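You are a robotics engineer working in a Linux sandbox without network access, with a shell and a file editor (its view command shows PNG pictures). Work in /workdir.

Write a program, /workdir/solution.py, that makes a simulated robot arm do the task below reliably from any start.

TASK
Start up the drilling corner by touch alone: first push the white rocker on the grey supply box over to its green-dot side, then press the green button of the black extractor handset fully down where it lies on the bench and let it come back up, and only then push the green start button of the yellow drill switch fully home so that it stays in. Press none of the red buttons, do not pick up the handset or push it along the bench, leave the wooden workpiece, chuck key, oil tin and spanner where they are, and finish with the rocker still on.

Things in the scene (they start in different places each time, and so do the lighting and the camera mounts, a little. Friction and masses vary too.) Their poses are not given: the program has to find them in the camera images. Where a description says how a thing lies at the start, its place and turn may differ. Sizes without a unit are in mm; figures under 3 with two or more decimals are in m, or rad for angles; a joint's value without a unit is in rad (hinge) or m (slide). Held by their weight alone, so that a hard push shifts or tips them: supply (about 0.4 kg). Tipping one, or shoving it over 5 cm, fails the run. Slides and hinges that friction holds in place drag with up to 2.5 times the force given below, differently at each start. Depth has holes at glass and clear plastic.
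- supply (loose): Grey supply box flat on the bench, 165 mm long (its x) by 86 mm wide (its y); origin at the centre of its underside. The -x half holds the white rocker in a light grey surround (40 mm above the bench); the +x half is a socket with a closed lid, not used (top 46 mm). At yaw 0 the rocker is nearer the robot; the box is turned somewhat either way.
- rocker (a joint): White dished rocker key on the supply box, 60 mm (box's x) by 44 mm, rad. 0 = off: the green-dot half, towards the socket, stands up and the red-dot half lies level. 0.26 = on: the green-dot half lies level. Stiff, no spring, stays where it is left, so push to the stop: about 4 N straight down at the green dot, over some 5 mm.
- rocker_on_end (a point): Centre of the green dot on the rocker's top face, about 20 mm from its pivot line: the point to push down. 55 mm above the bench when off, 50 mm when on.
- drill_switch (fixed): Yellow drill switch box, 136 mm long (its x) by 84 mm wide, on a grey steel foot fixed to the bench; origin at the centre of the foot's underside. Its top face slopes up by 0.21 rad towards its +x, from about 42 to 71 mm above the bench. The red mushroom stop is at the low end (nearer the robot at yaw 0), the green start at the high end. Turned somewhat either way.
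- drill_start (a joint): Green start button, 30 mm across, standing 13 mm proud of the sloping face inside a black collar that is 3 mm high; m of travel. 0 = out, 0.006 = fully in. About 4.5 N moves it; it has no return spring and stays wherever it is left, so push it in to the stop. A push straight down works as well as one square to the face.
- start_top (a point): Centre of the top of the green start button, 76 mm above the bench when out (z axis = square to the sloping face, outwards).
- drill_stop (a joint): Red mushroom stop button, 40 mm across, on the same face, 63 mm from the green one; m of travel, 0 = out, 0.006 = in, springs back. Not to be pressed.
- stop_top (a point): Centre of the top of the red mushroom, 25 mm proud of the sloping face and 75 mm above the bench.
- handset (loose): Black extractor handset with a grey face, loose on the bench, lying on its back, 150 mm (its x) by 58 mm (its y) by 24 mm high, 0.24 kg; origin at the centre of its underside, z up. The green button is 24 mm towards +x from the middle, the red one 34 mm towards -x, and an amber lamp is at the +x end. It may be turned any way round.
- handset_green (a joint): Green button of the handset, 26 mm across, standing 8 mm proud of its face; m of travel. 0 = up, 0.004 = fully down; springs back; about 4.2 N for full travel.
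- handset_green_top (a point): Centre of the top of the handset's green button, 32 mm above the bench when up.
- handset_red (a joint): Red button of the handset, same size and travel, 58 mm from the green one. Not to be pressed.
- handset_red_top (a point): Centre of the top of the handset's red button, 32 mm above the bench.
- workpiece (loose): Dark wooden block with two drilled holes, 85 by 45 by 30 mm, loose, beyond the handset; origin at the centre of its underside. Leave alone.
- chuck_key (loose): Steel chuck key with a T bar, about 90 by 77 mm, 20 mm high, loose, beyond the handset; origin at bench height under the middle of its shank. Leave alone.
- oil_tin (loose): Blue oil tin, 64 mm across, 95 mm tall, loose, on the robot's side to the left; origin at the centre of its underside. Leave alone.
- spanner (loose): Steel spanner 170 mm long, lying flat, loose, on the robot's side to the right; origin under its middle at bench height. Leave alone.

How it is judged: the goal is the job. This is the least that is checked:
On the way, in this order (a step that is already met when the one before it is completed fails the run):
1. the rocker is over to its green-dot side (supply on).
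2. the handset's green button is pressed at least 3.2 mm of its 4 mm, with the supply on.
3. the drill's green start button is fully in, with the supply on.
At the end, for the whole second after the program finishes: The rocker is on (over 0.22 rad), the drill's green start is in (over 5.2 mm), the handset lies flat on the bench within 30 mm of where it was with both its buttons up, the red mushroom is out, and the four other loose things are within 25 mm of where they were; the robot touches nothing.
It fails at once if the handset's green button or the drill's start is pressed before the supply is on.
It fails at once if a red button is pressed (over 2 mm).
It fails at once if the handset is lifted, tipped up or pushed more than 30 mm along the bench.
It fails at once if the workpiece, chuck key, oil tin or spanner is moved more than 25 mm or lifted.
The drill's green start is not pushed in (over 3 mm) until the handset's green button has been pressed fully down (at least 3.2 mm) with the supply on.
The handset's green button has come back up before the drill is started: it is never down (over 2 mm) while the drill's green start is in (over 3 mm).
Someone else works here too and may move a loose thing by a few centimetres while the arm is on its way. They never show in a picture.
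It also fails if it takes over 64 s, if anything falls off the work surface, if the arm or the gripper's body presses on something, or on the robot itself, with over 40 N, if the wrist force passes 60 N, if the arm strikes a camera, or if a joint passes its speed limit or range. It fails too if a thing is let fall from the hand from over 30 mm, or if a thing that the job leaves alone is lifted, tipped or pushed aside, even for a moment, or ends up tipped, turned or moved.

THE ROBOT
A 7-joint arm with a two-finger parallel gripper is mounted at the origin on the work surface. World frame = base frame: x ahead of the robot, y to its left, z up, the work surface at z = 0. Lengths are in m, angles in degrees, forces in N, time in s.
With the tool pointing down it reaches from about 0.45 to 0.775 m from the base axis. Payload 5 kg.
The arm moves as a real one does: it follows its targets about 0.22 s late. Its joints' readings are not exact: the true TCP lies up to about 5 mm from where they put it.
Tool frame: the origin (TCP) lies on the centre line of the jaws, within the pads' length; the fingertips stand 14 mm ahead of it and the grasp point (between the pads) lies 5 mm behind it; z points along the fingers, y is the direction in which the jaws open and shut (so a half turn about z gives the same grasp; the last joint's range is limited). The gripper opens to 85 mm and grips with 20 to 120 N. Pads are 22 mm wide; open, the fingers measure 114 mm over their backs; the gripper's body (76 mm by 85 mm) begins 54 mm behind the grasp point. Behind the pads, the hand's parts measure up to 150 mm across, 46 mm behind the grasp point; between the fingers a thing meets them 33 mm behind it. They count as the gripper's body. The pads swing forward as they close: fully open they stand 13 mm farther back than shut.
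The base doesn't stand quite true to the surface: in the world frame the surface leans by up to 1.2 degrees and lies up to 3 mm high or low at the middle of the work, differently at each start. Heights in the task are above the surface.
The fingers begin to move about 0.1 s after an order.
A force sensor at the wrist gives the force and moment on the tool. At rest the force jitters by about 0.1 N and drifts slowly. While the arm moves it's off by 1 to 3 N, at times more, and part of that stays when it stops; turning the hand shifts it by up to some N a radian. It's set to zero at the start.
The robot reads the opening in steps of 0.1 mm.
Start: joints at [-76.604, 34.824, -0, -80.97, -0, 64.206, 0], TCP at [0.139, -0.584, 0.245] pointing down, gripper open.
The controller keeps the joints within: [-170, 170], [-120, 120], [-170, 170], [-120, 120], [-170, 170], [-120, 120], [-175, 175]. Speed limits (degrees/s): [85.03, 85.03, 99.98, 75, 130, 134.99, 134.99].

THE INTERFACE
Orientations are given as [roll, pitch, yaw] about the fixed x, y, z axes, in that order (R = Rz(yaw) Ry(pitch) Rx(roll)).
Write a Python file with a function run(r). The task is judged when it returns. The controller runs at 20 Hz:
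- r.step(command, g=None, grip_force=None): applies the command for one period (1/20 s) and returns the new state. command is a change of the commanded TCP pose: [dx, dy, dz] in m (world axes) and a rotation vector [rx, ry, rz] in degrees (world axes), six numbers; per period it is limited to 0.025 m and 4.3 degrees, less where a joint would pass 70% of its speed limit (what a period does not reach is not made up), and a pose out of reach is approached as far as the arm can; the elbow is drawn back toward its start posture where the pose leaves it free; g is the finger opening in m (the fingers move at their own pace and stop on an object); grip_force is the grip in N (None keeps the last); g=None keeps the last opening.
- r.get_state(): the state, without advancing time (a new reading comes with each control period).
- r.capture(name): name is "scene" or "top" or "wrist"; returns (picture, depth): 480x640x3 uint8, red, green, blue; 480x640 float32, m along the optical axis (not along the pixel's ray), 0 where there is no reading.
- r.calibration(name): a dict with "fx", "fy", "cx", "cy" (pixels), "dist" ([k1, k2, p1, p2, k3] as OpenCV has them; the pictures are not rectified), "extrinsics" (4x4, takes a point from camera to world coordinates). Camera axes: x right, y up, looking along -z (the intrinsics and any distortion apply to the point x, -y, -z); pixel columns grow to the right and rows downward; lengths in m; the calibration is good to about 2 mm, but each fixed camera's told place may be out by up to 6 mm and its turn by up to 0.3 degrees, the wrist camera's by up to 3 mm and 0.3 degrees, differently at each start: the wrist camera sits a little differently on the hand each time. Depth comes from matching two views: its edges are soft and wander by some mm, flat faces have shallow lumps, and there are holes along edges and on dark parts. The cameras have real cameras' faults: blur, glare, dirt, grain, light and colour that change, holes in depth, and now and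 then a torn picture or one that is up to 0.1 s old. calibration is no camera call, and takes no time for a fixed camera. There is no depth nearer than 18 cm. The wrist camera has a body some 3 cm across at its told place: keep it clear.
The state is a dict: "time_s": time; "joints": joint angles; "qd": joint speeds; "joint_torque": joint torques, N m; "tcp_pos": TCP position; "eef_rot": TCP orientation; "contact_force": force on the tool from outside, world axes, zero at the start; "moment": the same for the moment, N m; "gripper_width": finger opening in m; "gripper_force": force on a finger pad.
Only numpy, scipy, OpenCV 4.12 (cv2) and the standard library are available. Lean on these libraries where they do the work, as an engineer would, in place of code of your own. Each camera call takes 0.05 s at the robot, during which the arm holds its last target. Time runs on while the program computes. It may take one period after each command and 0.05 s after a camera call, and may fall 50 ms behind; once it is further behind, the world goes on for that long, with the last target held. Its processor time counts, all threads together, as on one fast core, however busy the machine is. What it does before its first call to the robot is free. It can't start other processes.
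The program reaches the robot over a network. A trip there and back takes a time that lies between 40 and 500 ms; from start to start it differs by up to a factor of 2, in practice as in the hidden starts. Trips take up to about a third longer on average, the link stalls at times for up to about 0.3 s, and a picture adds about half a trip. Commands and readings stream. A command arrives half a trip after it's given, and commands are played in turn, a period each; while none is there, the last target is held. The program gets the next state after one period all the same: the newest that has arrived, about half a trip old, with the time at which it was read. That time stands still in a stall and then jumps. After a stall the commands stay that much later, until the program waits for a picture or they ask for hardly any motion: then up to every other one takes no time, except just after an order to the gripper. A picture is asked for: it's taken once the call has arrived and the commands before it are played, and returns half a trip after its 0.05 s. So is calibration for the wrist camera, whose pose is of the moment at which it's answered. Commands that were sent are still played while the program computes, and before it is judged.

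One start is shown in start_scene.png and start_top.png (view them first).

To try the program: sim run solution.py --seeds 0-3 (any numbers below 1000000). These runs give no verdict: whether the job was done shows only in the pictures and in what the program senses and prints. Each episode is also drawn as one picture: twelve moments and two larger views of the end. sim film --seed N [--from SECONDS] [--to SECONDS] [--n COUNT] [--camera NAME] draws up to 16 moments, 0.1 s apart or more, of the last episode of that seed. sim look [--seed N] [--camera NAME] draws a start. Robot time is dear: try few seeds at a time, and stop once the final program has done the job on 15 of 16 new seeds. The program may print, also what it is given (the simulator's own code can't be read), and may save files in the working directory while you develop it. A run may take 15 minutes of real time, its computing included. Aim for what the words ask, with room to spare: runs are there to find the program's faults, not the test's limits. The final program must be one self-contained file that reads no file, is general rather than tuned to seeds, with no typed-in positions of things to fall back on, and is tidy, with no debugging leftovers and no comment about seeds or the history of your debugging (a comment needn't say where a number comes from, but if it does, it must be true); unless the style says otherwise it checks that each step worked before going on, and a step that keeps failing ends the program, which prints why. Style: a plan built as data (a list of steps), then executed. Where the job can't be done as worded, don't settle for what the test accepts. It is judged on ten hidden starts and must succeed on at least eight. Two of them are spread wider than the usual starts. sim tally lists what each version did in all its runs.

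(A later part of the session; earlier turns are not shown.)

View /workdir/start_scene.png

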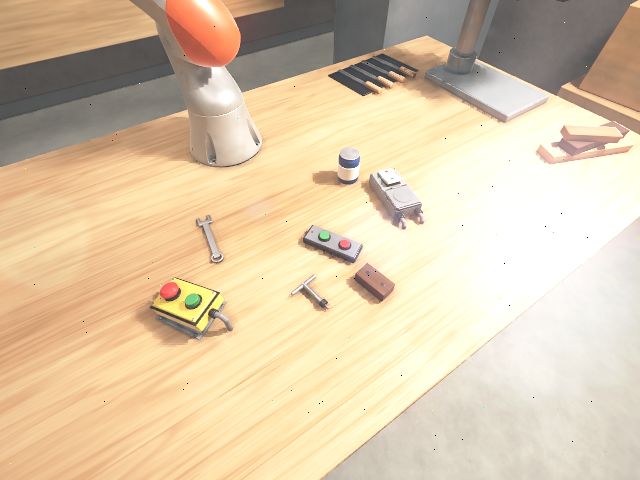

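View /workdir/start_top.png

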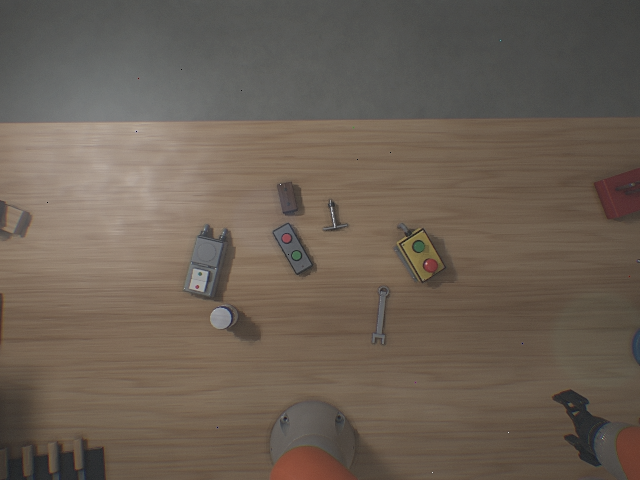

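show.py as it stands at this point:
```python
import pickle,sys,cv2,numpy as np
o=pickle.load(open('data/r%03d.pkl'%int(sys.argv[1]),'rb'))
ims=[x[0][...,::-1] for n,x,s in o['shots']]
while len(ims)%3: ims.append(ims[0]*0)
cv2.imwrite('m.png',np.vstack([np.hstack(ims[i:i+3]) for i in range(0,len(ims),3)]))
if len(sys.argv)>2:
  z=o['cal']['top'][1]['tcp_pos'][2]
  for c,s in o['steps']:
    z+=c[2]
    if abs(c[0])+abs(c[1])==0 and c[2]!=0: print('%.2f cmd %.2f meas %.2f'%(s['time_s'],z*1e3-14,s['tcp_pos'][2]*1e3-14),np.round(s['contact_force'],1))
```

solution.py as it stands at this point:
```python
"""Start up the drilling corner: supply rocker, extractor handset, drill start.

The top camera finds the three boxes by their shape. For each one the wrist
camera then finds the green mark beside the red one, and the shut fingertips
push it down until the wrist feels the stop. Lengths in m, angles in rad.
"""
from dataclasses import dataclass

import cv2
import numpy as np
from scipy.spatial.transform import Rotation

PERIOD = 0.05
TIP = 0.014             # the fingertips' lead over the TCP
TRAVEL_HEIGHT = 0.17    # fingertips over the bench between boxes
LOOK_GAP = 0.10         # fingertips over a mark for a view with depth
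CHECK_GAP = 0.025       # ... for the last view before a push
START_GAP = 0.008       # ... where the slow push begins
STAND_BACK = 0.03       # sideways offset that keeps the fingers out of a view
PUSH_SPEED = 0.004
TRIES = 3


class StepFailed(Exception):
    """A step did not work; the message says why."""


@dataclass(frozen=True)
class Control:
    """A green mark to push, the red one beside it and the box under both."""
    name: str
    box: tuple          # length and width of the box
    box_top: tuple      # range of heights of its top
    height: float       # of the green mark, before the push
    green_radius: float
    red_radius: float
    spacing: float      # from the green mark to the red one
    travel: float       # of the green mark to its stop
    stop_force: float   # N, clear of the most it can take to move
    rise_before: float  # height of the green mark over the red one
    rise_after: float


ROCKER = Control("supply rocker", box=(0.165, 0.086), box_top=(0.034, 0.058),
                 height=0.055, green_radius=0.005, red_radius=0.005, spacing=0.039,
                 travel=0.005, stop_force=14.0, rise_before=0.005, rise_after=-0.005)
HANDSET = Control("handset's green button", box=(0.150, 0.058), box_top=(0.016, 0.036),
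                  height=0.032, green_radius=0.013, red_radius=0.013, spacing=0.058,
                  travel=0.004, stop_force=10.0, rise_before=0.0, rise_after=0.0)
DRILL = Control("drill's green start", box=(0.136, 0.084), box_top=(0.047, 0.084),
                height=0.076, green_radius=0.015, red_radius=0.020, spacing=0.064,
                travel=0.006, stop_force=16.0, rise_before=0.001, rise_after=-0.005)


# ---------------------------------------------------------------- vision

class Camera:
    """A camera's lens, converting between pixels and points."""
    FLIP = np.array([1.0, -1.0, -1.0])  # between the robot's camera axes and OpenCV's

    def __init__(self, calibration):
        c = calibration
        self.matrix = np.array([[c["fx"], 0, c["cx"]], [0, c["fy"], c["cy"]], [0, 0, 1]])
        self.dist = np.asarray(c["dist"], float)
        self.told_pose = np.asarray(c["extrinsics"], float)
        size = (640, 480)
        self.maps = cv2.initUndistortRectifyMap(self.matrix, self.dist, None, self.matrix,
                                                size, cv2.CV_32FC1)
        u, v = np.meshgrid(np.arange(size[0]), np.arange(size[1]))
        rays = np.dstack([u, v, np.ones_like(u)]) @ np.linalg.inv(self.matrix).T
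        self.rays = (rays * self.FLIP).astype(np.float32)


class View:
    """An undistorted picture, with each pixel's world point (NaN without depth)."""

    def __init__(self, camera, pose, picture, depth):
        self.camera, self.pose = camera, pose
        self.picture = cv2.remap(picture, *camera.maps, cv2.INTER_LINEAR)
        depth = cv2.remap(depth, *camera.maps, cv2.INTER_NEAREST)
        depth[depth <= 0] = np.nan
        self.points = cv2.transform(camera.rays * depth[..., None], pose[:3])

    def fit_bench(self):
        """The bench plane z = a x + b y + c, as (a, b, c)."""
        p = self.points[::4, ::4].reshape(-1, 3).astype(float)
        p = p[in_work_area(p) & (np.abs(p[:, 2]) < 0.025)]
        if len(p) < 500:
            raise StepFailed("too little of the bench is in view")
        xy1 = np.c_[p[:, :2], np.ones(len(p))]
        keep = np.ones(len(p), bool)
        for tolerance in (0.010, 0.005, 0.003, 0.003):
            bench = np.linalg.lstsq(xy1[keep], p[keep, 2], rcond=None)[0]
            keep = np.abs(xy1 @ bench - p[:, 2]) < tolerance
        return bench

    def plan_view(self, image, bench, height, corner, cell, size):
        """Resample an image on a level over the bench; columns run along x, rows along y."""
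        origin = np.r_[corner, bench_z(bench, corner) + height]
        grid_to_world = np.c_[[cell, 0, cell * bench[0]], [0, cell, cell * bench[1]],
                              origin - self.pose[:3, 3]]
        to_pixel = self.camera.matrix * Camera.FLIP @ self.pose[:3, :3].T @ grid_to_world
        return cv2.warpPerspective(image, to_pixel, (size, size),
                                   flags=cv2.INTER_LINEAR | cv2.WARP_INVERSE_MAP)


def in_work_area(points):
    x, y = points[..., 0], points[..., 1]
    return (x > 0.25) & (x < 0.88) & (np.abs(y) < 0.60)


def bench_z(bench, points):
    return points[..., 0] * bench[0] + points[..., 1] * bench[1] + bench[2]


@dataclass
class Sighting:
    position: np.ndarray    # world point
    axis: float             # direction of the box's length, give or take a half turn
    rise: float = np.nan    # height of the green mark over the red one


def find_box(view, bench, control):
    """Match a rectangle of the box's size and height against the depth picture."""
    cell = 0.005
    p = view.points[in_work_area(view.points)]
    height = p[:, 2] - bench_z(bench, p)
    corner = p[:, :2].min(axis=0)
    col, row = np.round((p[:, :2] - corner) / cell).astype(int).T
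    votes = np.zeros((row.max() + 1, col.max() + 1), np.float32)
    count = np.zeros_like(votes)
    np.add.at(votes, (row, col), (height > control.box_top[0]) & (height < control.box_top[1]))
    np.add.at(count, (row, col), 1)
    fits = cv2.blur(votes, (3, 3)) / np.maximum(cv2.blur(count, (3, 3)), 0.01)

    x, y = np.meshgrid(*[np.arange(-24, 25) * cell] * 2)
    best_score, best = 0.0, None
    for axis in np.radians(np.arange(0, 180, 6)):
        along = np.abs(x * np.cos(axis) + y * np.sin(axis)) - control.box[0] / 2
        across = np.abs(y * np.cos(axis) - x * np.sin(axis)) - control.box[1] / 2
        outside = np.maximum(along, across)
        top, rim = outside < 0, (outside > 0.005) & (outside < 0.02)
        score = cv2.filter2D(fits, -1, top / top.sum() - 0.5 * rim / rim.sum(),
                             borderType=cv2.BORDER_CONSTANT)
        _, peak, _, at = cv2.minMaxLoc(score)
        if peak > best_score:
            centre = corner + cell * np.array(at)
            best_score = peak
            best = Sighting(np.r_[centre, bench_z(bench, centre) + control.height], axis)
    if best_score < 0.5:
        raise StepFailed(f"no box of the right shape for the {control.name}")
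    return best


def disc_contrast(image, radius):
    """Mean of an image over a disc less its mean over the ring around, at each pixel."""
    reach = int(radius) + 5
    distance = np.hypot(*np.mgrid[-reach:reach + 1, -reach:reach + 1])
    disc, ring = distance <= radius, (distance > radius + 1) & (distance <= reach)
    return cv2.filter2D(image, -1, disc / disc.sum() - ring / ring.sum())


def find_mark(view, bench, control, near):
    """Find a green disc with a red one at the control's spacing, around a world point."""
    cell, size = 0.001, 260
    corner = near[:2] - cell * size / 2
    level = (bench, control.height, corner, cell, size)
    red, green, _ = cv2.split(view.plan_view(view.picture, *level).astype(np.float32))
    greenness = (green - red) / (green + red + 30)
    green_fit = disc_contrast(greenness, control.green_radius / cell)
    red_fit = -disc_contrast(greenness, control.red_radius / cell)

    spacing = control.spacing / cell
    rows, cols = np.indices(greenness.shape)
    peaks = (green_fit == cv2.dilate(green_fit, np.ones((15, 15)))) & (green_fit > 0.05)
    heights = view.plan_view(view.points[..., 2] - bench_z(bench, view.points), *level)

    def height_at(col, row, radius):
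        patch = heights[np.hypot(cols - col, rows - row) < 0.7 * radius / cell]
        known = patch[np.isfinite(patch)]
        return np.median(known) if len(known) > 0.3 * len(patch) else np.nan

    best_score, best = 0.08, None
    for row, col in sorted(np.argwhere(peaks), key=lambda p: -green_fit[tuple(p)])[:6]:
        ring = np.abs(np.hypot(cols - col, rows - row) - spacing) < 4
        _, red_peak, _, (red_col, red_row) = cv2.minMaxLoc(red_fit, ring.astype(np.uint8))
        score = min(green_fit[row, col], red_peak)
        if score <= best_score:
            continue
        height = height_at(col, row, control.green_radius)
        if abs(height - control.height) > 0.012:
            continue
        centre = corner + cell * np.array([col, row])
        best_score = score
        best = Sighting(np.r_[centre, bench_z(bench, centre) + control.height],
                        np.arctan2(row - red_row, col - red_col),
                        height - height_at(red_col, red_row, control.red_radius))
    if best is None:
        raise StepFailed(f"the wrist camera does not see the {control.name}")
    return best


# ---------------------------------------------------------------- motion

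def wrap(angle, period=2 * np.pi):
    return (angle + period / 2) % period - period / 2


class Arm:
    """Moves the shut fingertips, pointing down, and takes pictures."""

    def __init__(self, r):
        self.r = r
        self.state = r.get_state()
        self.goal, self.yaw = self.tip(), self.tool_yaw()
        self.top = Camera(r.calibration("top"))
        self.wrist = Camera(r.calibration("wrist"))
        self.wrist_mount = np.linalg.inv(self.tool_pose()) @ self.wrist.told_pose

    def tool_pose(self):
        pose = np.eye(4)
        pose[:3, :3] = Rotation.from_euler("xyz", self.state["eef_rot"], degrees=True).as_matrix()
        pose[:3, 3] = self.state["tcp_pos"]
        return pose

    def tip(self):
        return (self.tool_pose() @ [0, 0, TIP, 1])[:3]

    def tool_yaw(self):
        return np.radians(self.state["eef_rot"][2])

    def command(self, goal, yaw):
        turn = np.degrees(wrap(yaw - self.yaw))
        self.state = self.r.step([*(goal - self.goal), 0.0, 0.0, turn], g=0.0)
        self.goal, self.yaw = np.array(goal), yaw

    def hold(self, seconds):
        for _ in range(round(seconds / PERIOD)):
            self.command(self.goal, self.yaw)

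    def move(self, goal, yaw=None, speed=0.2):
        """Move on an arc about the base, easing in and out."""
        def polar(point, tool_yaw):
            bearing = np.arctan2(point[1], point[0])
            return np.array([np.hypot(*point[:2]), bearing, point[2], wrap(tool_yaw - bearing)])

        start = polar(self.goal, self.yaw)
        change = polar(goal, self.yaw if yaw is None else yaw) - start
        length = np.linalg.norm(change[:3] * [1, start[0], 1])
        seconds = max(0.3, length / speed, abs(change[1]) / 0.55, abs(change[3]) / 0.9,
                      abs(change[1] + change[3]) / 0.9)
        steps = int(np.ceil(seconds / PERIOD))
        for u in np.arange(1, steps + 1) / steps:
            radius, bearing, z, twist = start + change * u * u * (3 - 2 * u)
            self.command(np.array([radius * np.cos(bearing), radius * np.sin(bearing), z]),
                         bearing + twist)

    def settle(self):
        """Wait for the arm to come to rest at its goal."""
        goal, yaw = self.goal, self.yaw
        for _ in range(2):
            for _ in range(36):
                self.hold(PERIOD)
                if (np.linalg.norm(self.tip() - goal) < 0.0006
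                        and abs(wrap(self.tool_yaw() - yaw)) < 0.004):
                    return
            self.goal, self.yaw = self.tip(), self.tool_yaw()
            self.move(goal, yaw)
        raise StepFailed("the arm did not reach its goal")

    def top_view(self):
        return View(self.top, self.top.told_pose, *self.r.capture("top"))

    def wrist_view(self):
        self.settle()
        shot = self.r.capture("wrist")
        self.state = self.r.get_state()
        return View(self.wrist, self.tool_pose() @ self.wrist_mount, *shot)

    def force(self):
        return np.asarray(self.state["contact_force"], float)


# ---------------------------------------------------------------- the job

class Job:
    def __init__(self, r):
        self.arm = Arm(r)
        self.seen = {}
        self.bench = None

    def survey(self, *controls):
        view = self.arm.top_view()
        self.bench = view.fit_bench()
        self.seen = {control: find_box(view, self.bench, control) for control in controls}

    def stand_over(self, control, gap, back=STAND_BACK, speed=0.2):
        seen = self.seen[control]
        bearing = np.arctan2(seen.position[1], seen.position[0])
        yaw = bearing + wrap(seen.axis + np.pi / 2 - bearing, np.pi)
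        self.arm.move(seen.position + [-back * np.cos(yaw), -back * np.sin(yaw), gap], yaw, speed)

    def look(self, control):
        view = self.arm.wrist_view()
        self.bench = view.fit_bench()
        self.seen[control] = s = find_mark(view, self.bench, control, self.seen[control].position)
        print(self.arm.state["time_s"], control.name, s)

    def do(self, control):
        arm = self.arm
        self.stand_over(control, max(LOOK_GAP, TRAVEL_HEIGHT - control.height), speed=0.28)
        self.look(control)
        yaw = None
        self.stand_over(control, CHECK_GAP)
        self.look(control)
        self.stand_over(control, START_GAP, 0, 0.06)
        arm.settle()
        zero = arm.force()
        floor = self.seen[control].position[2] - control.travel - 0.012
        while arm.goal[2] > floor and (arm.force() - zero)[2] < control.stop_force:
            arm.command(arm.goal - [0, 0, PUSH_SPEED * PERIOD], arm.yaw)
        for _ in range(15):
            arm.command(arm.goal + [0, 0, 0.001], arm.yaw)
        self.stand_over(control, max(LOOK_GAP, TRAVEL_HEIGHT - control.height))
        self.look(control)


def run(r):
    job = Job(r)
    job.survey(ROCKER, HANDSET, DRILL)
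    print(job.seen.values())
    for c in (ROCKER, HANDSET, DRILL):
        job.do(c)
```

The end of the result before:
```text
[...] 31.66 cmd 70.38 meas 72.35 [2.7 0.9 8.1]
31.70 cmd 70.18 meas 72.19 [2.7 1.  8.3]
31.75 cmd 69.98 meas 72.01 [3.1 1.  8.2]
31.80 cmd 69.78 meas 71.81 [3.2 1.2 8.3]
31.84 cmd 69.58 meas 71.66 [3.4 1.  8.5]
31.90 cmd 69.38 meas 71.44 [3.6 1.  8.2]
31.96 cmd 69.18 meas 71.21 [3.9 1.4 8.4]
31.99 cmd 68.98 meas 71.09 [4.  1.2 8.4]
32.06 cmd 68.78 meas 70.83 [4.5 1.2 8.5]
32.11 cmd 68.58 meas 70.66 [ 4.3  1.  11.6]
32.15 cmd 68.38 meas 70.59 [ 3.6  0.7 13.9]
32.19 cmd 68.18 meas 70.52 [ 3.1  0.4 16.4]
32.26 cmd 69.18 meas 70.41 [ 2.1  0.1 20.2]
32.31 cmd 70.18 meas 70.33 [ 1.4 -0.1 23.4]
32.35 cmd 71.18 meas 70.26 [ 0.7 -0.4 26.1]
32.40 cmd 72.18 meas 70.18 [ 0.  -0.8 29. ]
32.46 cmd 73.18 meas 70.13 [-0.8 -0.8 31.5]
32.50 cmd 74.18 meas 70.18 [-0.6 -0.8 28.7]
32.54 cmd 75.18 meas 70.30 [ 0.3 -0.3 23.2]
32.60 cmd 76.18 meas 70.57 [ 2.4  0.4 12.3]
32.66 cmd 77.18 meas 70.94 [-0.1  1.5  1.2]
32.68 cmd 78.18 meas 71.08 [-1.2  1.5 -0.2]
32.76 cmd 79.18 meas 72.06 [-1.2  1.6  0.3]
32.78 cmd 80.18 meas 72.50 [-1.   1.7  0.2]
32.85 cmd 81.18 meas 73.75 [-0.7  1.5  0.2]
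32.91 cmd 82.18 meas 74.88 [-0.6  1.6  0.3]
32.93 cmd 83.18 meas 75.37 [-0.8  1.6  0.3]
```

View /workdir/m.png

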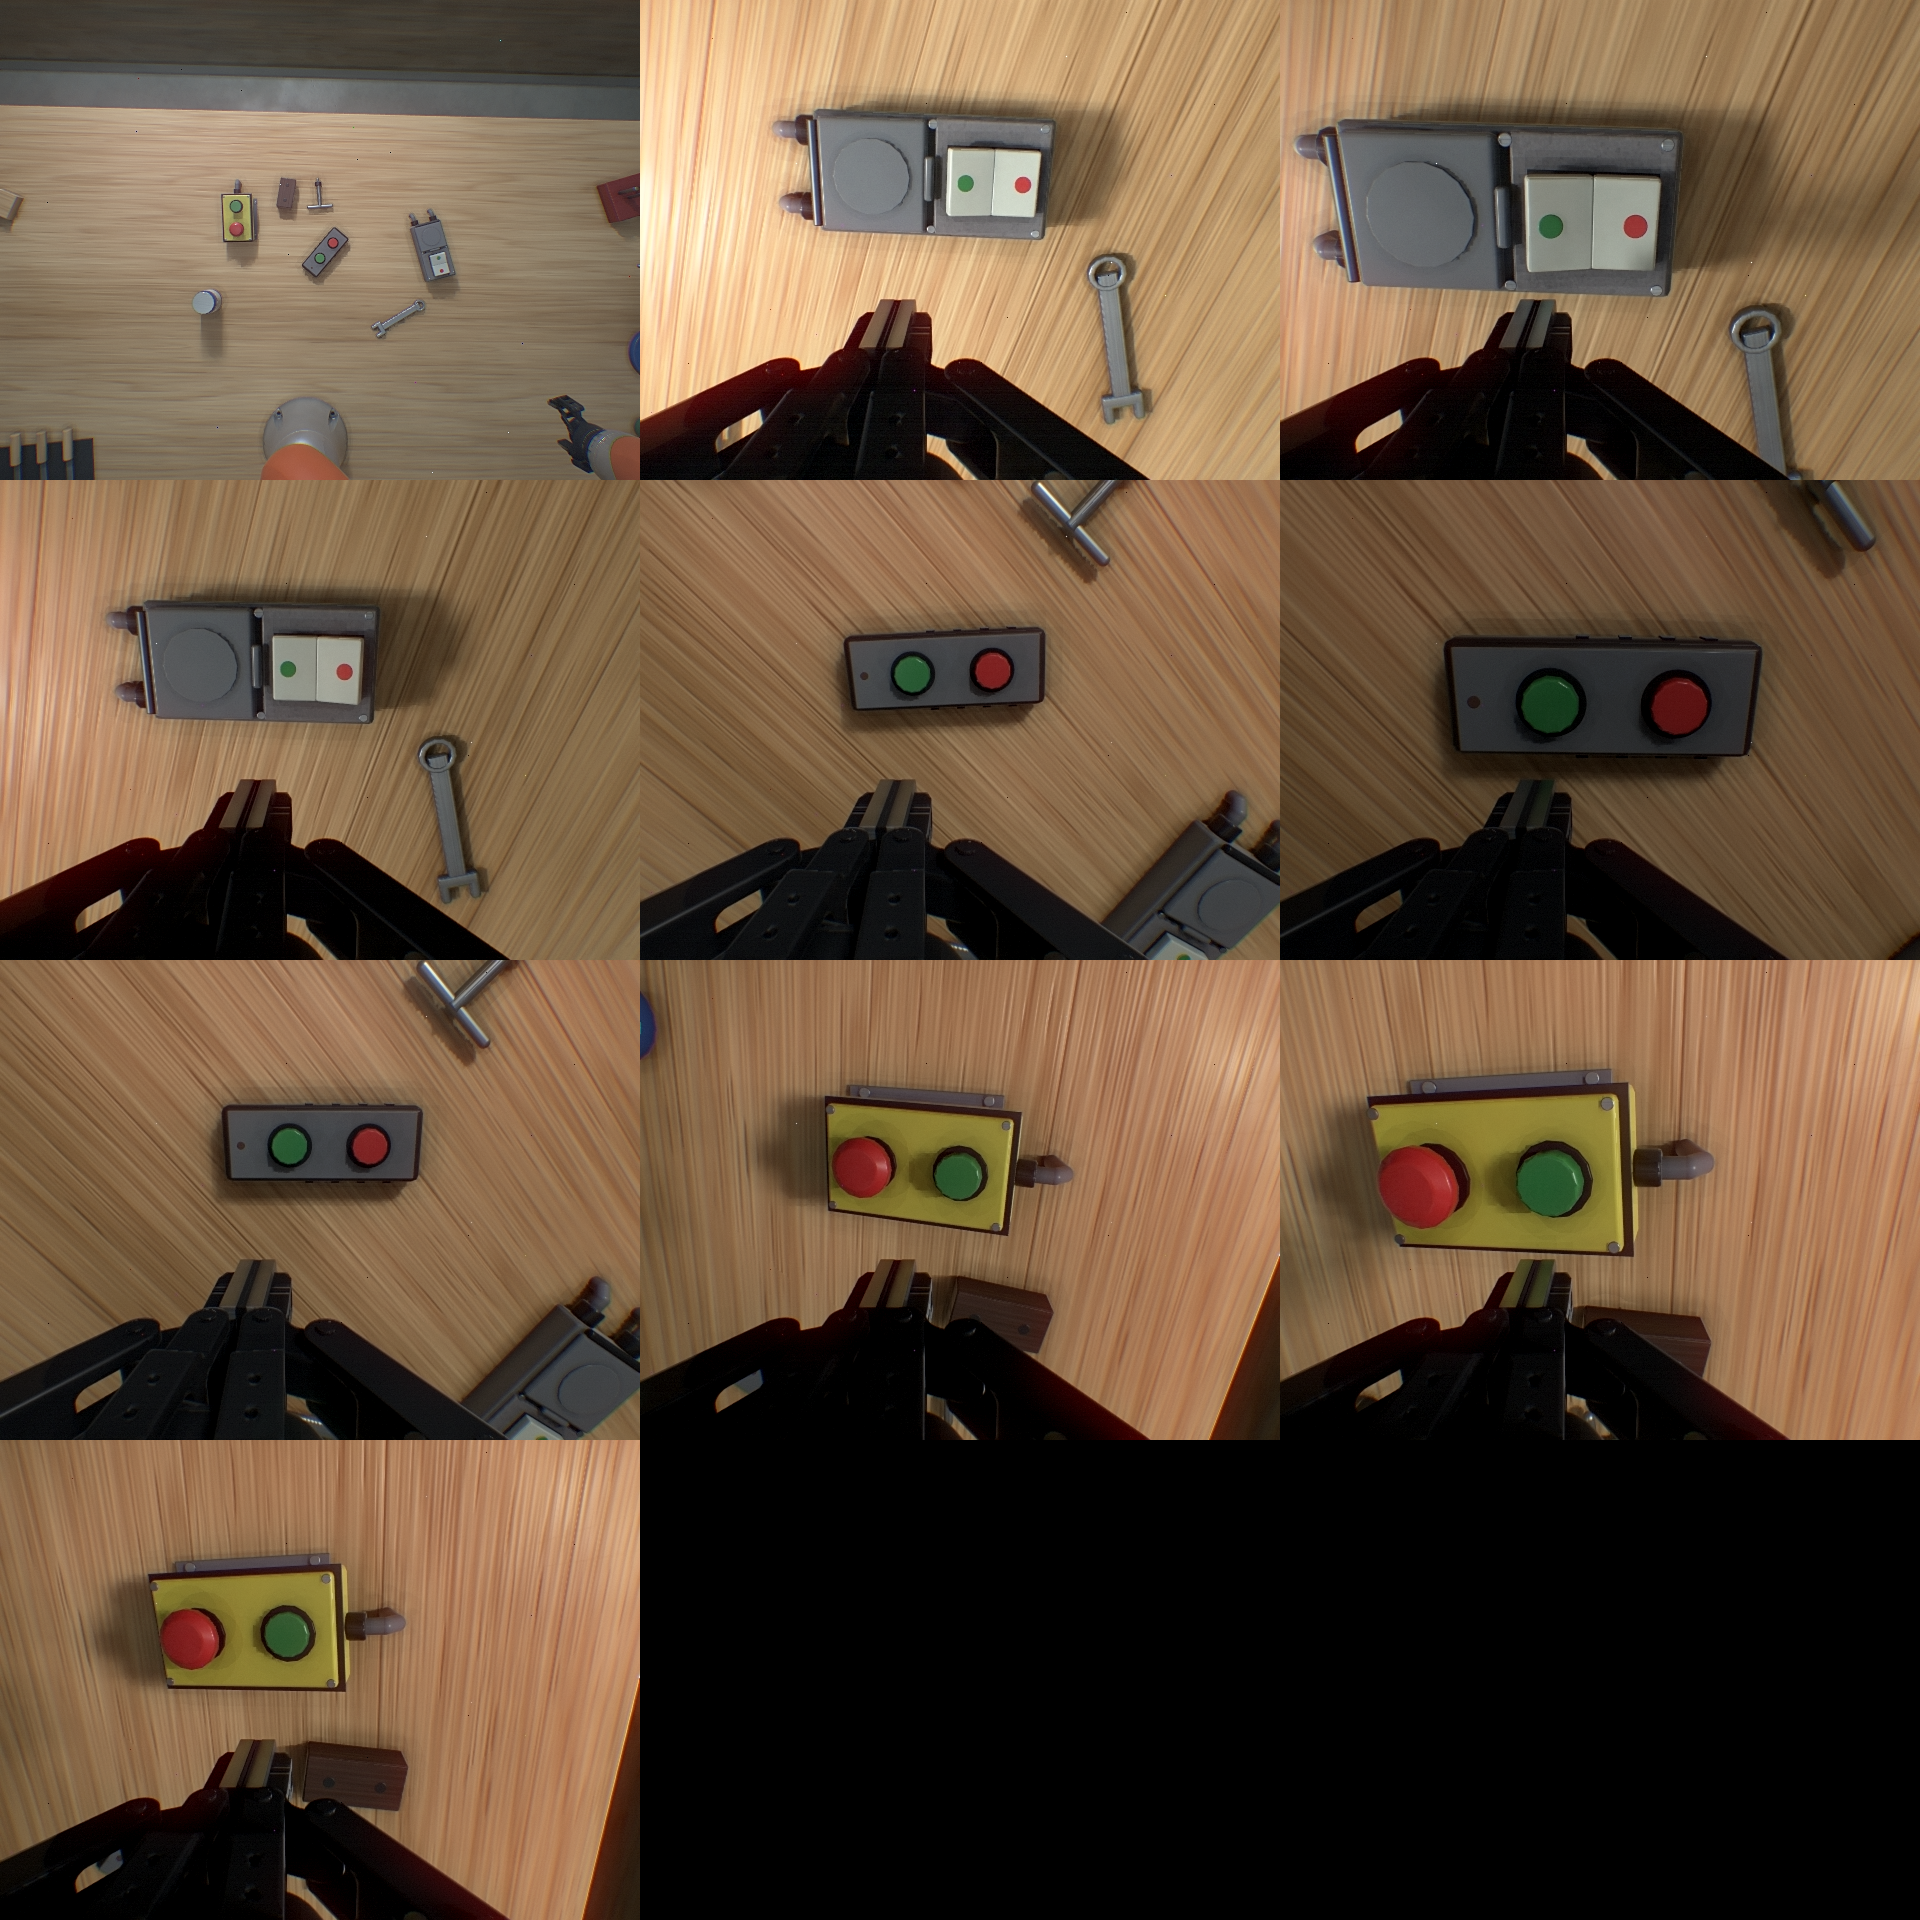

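```bash
cd /workdir; cat > solution.py <<'E'
"""Start up the drilling corner: supply rocker, extractor handset, drill start.

The top camera finds the three boxes by their shape. For each in turn the wrist
camera finds the green mark beside the red one, the shut fingertips push it down
until the wrist feels the stop, and a last view checks where it has ended up.
Lengths are in m, angles in rad, forces in N.
"""
from dataclasses import dataclass

import cv2
import numpy as np
from scipy.spatial.transform import Rotation

PERIOD = 0.05
TIP = 0.014             # the fingertips' lead over the TCP
REACH = (0.45, 0.765)   # distance from the base axis at which to stand for a view
TRAVEL_HEIGHT = 0.18    # fingertips over the bench between boxes, and for a view with depth
CLOSE_GAP = 0.03        # fingertips over a mark for the last view before a push
START_GAP = 0.01        # fingertips over a mark where the slow push begins
STAND_BACK = 0.02       # sideways offset that keeps the fingers from hiding a mark
PUSH_SPEED = 0.007
# Against a stop the force grows by some 25 N per mm commanded. Capping how far the
# command runs ahead of the last reading caps the force, however late that reading is.
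FREE_LEAD = 0.0018
CONTACT_LEAD = 0.001
TRIES = 4


class StepFailed(Exception):
    """A step did not work; the message says why."""


@dataclass(frozen=True)
class Control:
    """A green mark to push, the red one beside it and the box under both."""
    name: str
    box: tuple          # length and width of the box
    box_top: tuple      # range of heights of its top
    height: float       # of the green mark, before the push
    green_radius: float
    red_radius: float
    spacing: float      # from the green mark to the red one
    travel: float       # of the green mark to its stop
    stop_force: float   # well over the most it can take to move it
    springs_back: bool
    rise_after: float   # height of the green mark over the red one when the step is done


ROCKER = Control("supply's rocker", box=(0.165, 0.086), box_top=(0.034, 0.058),
                 height=0.055, green_radius=0.0055, red_radius=0.0055, spacing=0.039,
                 travel=0.005, stop_force=15.0, springs_back=False, rise_after=-0.005)
HANDSET = Control("handset's green button", box=(0.150, 0.058), box_top=(0.016, 0.036),
                  height=0.032, green_radius=0.013, red_radius=0.013, spacing=0.058,
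                  travel=0.004, stop_force=9.0, springs_back=True, rise_after=0.0)
DRILL = Control("drill's green start", box=(0.136, 0.084), box_top=(0.047, 0.084),
                height=0.076, green_radius=0.015, red_radius=0.020, spacing=0.064,
                travel=0.006, stop_force=18.0, springs_back=False, rise_after=-0.005)
CONTROLS = (ROCKER, HANDSET, DRILL)


# ---------------------------------------------------------------- vision

class Camera:
    """A camera's lens and told pose."""
    FLIP = np.array([1.0, -1.0, -1.0])  # between the robot's camera axes and OpenCV's

    def __init__(self, calibration):
        c, size = calibration, (640, 480)
        self.told_pose = np.asarray(c["extrinsics"], float)
        self.matrix = np.array([[c["fx"], 0, c["cx"]], [0, c["fy"], c["cy"]], [0, 0, 1]])
        self.maps = cv2.initUndistortRectifyMap(self.matrix, np.asarray(c["dist"], float), None,
                                                self.matrix, size, cv2.CV_32FC1)
        u, v = np.meshgrid(np.arange(size[0]), np.arange(size[1]))
        rays = np.dstack([u, v, np.ones_like(u)]) @ np.linalg.inv(self.matrix).T
        self.rays = (rays * self.FLIP).astype(np.float32)


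class View:
    """An undistorted picture, each pixel's world point (NaN without depth) and the bench."""

    def __init__(self, camera, pose, picture, depth):
        self.camera, self.pose = camera, pose
        self.picture = cv2.remap(picture, *camera.maps, cv2.INTER_LINEAR)
        depth = cv2.remap(depth, *camera.maps, cv2.INTER_NEAREST)
        depth[depth <= 0] = np.nan
        self.points = cv2.transform(camera.rays * depth[..., None], pose[:3])
        self.bench = self.fit_bench()
        self.heights = self.points[..., 2] - self.bench_z(self.points)

    def fit_bench(self):
        """The bench plane z = a x + b y + c, as (a, b, c)."""
        p = self.points[::4, ::4].reshape(-1, 3).astype(float)
        p = p[in_work_area(p) & (np.abs(p[:, 2]) < 0.03)]
        if len(p) < 500:
            raise StepFailed("too little of the bench is in view")
        xy1 = np.c_[p[:, :2], np.ones(len(p))]
        bench = np.array([0, 0, np.median(p[:, 2])])
        for tolerance in (0.012, 0.006, 0.003, 0.003):
            keep = np.abs(xy1 @ bench - p[:, 2]) < tolerance
            bench = np.linalg.lstsq(xy1[keep], p[keep, 2], rcond=None)[0]
        return bench

    def bench_z(self, points):
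        return points[..., 0] * self.bench[0] + points[..., 1] * self.bench[1] + self.bench[2]

    def over_bench(self, xy, height):
        return np.r_[xy, self.bench_z(xy) + height]

    def plan_view(self, image, height, corner, cell, size):
        """Resample an image on a level over the bench; columns run along x, rows along y."""
        grid_to_ray = np.c_[[cell, 0, cell * self.bench[0]], [0, cell, cell * self.bench[1]],
                            self.over_bench(corner, height) - self.pose[:3, 3]]
        to_pixel = (self.camera.matrix * Camera.FLIP) @ self.pose[:3, :3].T @ grid_to_ray
        return cv2.warpPerspective(image, to_pixel, (size, size), borderMode=cv2.BORDER_REPLICATE,
                                   flags=cv2.INTER_LINEAR | cv2.WARP_INVERSE_MAP)


@dataclass
class Sighting:
    position: np.ndarray    # world point
    axis: float             # direction of the box's length, give or take a half turn
    rise: float = np.nan    # height of the green mark over the red one, if there is depth

    def distance(self, other):
        return np.linalg.norm(self.position - other.position)


def in_work_area(points):
    x, y = points[..., 0], points[..., 1]
    return (x > 0.22) & (x < 0.88) & (np.abs(y) < 0.62)


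def find_box(view, control):
    """Match a rectangle of the box's size and height against the depth picture."""
    cell = 0.005
    inside = in_work_area(view.points)
    xy, height = view.points[inside][:, :2], view.heights[inside]
    corner = xy.min(axis=0)
    col, row = np.round((xy - corner) / cell).astype(int).T
    votes, count = np.zeros((2, row.max() + 1, col.max() + 1), np.float32)
    np.add.at(votes, (row, col), (height > control.box_top[0]) & (height < control.box_top[1]))
    np.add.at(count, (row, col), 1)
    at_height = cv2.blur(votes, (3, 3)) / np.maximum(cv2.blur(count, (3, 3)), 0.01)

    x, y = np.meshgrid(*[np.arange(-24, 25) * cell] * 2)
    matches = []
    for axis in np.radians(np.arange(0, 180, 6)):
        along = np.abs(x * np.cos(axis) + y * np.sin(axis)) - control.box[0] / 2
        across = np.abs(y * np.cos(axis) - x * np.sin(axis)) - control.box[1] / 2
        outside = np.maximum(along, across)
        top, rim = outside < 0, (outside > 0.005) & (outside < 0.02)
        fit = cv2.filter2D(at_height, -1, top / top.sum() - 0.5 * rim / rim.sum(),
                           borderType=cv2.BORDER_CONSTANT)
        _, score, _, at = cv2.minMaxLoc(fit)
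        matches.append((score, at, axis))
    score, at, axis = max(matches)
    if score < 0.5:
        raise StepFailed(f"the top camera sees no box shaped like that of the {control.name}")
    return Sighting(view.over_bench(corner + cell * np.array(at), control.height), axis)


def disc_fit(image, radius):
    """At each pixel, how far a disc there stands above both zero and the ring around it."""
    reach = int(radius) + 5
    distance = np.hypot(*np.mgrid[-reach:reach + 1, -reach:reach + 1])
    disc, ring = distance <= radius, (distance > radius + 1) & (distance <= reach)
    inner, outer = (cv2.filter2D(image, -1, part / part.sum()) for part in (disc, ring))
    return inner - np.maximum(outer, 0.5 * outer)


def find_mark(view, control, near):
    """Find a green disc with a red one at the control's spacing, around a world point."""
    cell, size = 0.001, 280
    corner = near[:2] - cell * size / 2
    level = (control.height, corner, cell, size)
    red, green, _ = cv2.split(view.plan_view(view.picture, *level).astype(np.float32))
    heights = view.plan_view(view.heights, *level)
    greenness = (green - red) / (green + red + 30)
    green_fit = disc_fit(greenness, control.green_radius / cell)
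    red_fit = disc_fit(-greenness, control.red_radius / cell)
    rows, cols = np.indices(greenness.shape)

    def distance_to(at):
        return cell * np.hypot(cols - at[0], rows - at[1])

    def height_at(at, radius):
        patch = heights[distance_to(at) < 0.7 * radius]
        known = patch[np.isfinite(patch)]
        return np.median(known) if len(known) > 0.2 * len(patch) else np.nan

    peaks = np.argwhere(green_fit == cv2.dilate(green_fit, np.ones((15, 15))))
    best_score, best = 0.1, None
    for row, col in sorted(peaks, key=lambda peak: -green_fit[tuple(peak)])[:6]:
        green_at = np.array([col, row])
        ring = np.abs(distance_to(green_at) - control.spacing) < 0.004
        _, red_score, _, red_at = cv2.minMaxLoc(red_fit, ring.astype(np.uint8))
        score = min(green_fit[row, col], red_score)
        height = height_at(green_at, control.green_radius)
        if score <= best_score or abs(height - control.height) > 0.012:
            continue
        dx, dy = green_at - red_at
        best_score = score
        best = Sighting(view.over_bench(corner + cell * green_at, control.height),
                        np.arctan2(dy, dx), height - height_at(red_at, control.red_radius))
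    if best is None:
        raise StepFailed(f"the wrist camera does not see the {control.name}")
    return best


# ---------------------------------------------------------------- motion

def wrap(angle, period=2 * np.pi):
    return (angle + period / 2) % period - period / 2


class Arm:
    """Moves the shut fingertips, pointing down, and takes pictures."""

    def __init__(self, r):
        self.r = r
        self.state = r.get_state()
        self.goal, self.yaw = self.tip(), self.tool_yaw()
        self.top = Camera(r.calibration("top"))
        self.wrist = Camera(r.calibration("wrist"))
        self.wrist_mount = np.linalg.inv(self.tool_pose()) @ self.wrist.told_pose

    def tool_pose(self):
        pose = np.eye(4)
        pose[:3, :3] = Rotation.from_euler("xyz", self.state["eef_rot"], degrees=True).as_matrix()
        pose[:3, 3] = self.state["tcp_pos"]
        return pose

    def tip(self):
        return (self.tool_pose() @ [0, 0, TIP, 1])[:3]

    def tool_yaw(self):
        return np.radians(self.state["eef_rot"][2])

    def upward_force(self):
        return self.state["contact_force"][2]

    def command(self, goal, yaw):
        turn = np.degrees(wrap(yaw - self.yaw))
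        self.state = self.r.step([*(goal - self.goal), 0.0, 0.0, turn], g=0.0)
        self.goal, self.yaw = goal, yaw

    def hold(self):
        self.command(self.goal, self.yaw)

    def move(self, goal, yaw, speed):
        """Move on an arc about the base at a mean speed, easing in and out."""
        def polar(point, tool_yaw):
            bearing = np.arctan2(point[1], point[0])
            return np.array([np.hypot(*point[:2]), bearing, point[2], wrap(tool_yaw - bearing)])

        start = polar(self.goal, self.yaw)
        change = polar(goal, yaw) - start
        length = np.linalg.norm(change[:3] * [1, start[0] + max(change[0], 0), 1])
        turn = max(abs(change[3]), abs(change[1] + change[3]))
        steps = int(np.ceil(max(0.3, length / speed, abs(change[1]) / 0.55, turn / 0.9) / PERIOD))
        for u in np.arange(1, steps + 1) / steps:
            radius, bearing, z, twist = start + change * u * u * (3 - 2 * u)
            self.command(np.array([radius * np.cos(bearing), radius * np.sin(bearing), z]),
                         bearing + twist)

    def settle(self):
        """Wait for the arm to reach its goal, making up whatever the controller cut short."""
        goal, yaw = self.goal, self.yaw
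        for _ in range(2):
            rest, since = self.tip(), self.state["time_s"]
            while self.state["time_s"] - since < 1.0:
                self.hold()
                if (np.linalg.norm(self.tip() - goal) < 0.0003
                        and abs(wrap(self.tool_yaw() - yaw)) < 0.004):
                    return
                if np.linalg.norm(self.tip() - rest) > 0.0003:
                    rest, since = self.tip(), self.state["time_s"]
            self.goal, self.yaw = self.tip(), self.tool_yaw()
            self.move(goal, yaw, 0.1)
        raise StepFailed("the arm does not reach its goal")

    def push_down(self, stop_force, floor):
        """Go down to a stop and lift off; return the stroke from first touch to the stop."""
        self.settle()
        readings = []
        for _ in range(5):
            self.hold()
            readings.append(self.upward_force())
        zero, start = np.median(readings), self.goal
        deadline = self.state["time_s"] + 15
        force, touch_z = 0.0, start[2]
        while force < stop_force and self.goal[2] > floor and self.state["time_s"] < deadline:
            lead = CONTACT_LEAD if force > 1.5 else FREE_LEAD
            step = np.clip(self.goal[2] - self.tip()[2] + lead, 0, PUSH_SPEED * PERIOD)
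            self.command(self.goal - [0, 0, step], self.yaw)
            force = self.upward_force() - zero
            if force < 0.7:
                touch_z = self.tip()[2]
        stroke = touch_z - self.tip()[2]
        self.move(start + [0, 0, 0.005], self.yaw, 0.05)
        if force < stop_force:
            raise StepFailed("the fingertips met no stop")
        return stroke

    def top_view(self):
        return View(self.top, self.top.told_pose, *self.r.capture("top"))

    def wrist_view(self):
        self.settle()
        shot = self.r.capture("wrist")
        self.state = self.r.get_state()
        return View(self.wrist, self.tool_pose() @ self.wrist_mount, *shot)


# ---------------------------------------------------------------- the job

class Job:
    """The actions that the plan is made of, and what they have found out so far."""

    def __init__(self, r):
        self.arm = Arm(r)
        self.seen = {}
        self.stroke = {}

    def stand_over(self, control, gap, back, speed):
        """Stand over a mark, turned so that the red one lies beside the fingers in the view."""
        seen = self.seen[control]
        bearing = np.arctan2(seen.position[1], seen.position[0])
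        yaw = bearing + wrap(seen.axis + np.pi / 2 - bearing, np.pi)
        twist = wrap(self.arm.yaw - bearing)
        if abs(twist) < 2.0:
            yaw = min((yaw, yaw - np.sign(yaw - bearing) * np.pi),
                      key=lambda y: abs(y - bearing - twist) + 10 * (abs(y - bearing) > 2.0))
        goal = seen.position + [-back * np.cos(yaw), -back * np.sin(yaw), gap]
        if back:
            radius = np.hypot(*goal[:2])
            goal[:2] *= np.clip(radius, *REACH) / radius
        self.arm.move(goal, yaw, speed)

    def look(self, control):
        """Find a mark in a new wrist picture; a spoilt picture is taken again."""
        for tries_left in (2, 1, 0):
            view = self.arm.wrist_view()
            try:
                self.seen[control] = find_mark(view, control, self.seen[control].position)
                return self.seen[control]
            except StepFailed:
                if not tries_left:
                    raise

    def look_from_above(self, control):
        self.stand_over(control, TRAVEL_HEIGHT - control.height, STAND_BACK, 0.28)
        return self.look(control)

    def survey(self, controls):
        """Find the boxes, in two pictures that must agree."""
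        views = [self.arm.top_view(), self.arm.top_view()]
        for control in controls:
            first, second = (find_box(view, control) for view in views)
            if first.distance(second) > 0.03:
                raise StepFailed(f"two pictures disagree on the box of the {control.name}")
            self.seen[control] = second

    def aim(self, control):
        """Find the green mark from above, then make sure from close by that it is still there."""
        far = self.look_from_above(control)
        self.stand_over(control, CLOSE_GAP, STAND_BACK, 0.2)
        shift = self.look(control).distance(far)
        if shift > 0.006:
            raise StepFailed(f"the {control.name} has moved by {shift * 1000:.0f} mm")

    def push(self, control):
        """Push the green mark to its stop."""
        if self.arm.state["gripper_width"] > 0.003:
            raise StepFailed("the fingers are not shut")
        self.stand_over(control, START_GAP, 0, 0.06)
        floor = self.seen[control].position[2] - control.travel - 0.012
        self.stroke[control] = self.arm.push_down(control.stop_force, floor)

    def confirm(self, control):
        """Check the stroke that was felt, and the height at which the green mark is left."""
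        stroke, rise = self.stroke[control], self.look_from_above(control).rise
        result = f"stroke {stroke * 1000:.1f} mm, green now {rise * 1000:+.1f} mm over red"
        # What stays put may have gone part of its way in an earlier try, so sight decides.
        if stroke < 0.8 * control.travel and (control.springs_back or np.isnan(rise)):
            raise StepFailed(f"the {control.name} did not go all the way ({result})")
        if abs(rise - control.rise_after) > 0.0025:
            raise StepFailed(f"the {control.name} is not where it should be ({result})")
        print(f"{control.name}: {result}")


@dataclass(frozen=True)
class Step:
    """Actions done in turn on one subject; if one fails, the step starts over."""
    name: str
    subject: object
    actions: tuple


OPERATE = (Job.aim, Job.push, Job.confirm)
PLAN = [
    Step("find the three boxes", CONTROLS, (Job.survey,)),
    Step("switch the supply on", ROCKER, OPERATE),
    Step("press and release the extractor handset", HANDSET, OPERATE),
    Step("start the drill", DRILL, OPERATE),
]


def carry_out(job, step):
    for attempt in range(1, TRIES + 1):
        try:
            for action in step.actions:
                action(job, step.subject)
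            return True
        except StepFailed as reason:
            print(f"try {attempt} to {step.name} failed: {reason}")
    return False


def run(r):
    job = Job(r)
    for step in PLAN:
        if not carry_out(job, step):
            print(f"stopped: could not {step.name}")
            return
    print("done: supply on, extractor pressed, drill started")
E
python3 - <<'E'
s=open('solution.py').read()
old=s[s.index("        yaw = bearing + wrap(seen.axis + np.pi / 2 - bearing, np.pi)\n"):s.index("        goal = seen.position + [-back")]
new='''        # Of the two such turns, take the one nearest the bearing, leaning to the present one.
        preferred = bearing + 0.2 * wrap(self.arm.yaw - bearing)
        yaw = preferred + wrap(seen.axis + np.pi / 2 - preferred, np.pi)
'''
s=s.replace(old,new)
open('solution.py','w').write(s)
h=open('harness.txt').read()
h=h.replace("_run = run\n",'''_run = run
_look=Job.look
def _l(self,c):
    p=self.seen[c]; s=_look(self,c); print('   %.1f'%self.arm.state['time_s'],c.name[:7],s.position,'shift %.1f'%(1e3*s.distance(p)),'axis %.0f rise %.1f'%(np.degrees(s.axis),s.rise*1e3)); return s
Job.look=_l
''')
open('harness.txt','w').write(h)
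E
cat > off.py <<'E'
import pickle,sys,numpy as np,cv2,solution as S
from solution import *
def load(k):
    o=pickle.load(open('data/r%03d.pkl'%k,'rb'))
    top=Camera(o['cal']['top'][0]);w=Camera(o['cal']['wrist'][0])
    def tp(s):
        a=Arm.__new__(Arm);a.state=s;return a.tool_pose()
    M=np.linalg.inv(tp(o['cal']['wrist'][1]))@w.told_pose
    return o,[(n,View(top,top.told_pose,*x) if n=='top' else View(w,tp(s)@M,*x),s) for n,x,s in o['shots']]
if __name__=='__main__':
  np.set_printoptions(precision=4,suppress=True)
  for k in sys.argv[1:]:
    o,V=load(int(k));B={c:find_box(V[0][1],c) for c in CONTROLS}
    for n,v,s in V:
        if n=='wrist':
            c=min(CONTROLS,key=lambda c:np.linalg.norm(B[c].position[:2]-s['tcp_pos'][:2]))
            print(c.name,find_mark(v,c,B[c].position))
E
python3 off.py 2
```

```text
supply's rocker Sighting(position=array([ 0.523 , -0.368 ,  0.0586]), axis=np.float64(0.3045108832021125), rise=np.float64(0.0046414347143861265))
supply's rocker Sighting(position=array([ 0.523 , -0.368 ,  0.0582]), axis=np.float64(0.29654580906970046), rise=nan)
supply's rocker Sighting(position=array([ 0.523 , -0.369 ,  0.0587]), axis=np.float64(0.24497866312686414), rise=np.float64(-0.005162613245737101))
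handset's green button Sighting(position=array([ 0.516 , -0.036 ,  0.0353]), axis=np.float64(2.4668517113662407), rise=np.float64(0.00010527936326570203))
handset's green button Sighting(position=array([ 0.517 , -0.036 ,  0.0346]), axis=np.float64(2.4558631426835067), rise=nan)
handset's green button Sighting(position=array([ 0.516 , -0.037 ,  0.0352]), axis=np.float64(2.4558631426835067), rise=np.float64(0.00027391531595030716))
drill's green start Sighting(position=array([0.657, 0.198, 0.077]), axis=np.float64(-0.016665123713940747), rise=np.float64(0.0015195250493457435))
drill's green start Sighting(position=array([0.657 , 0.199 , 0.0766]), axis=np.float64(-0.016665123713940747), rise=nan)
drill's green start Sighting(position=array([0.659 , 0.199 , 0.0769]), axis=np.float64(0.016665123713940747), rise=np.float64(-0.004231457145729825))
```

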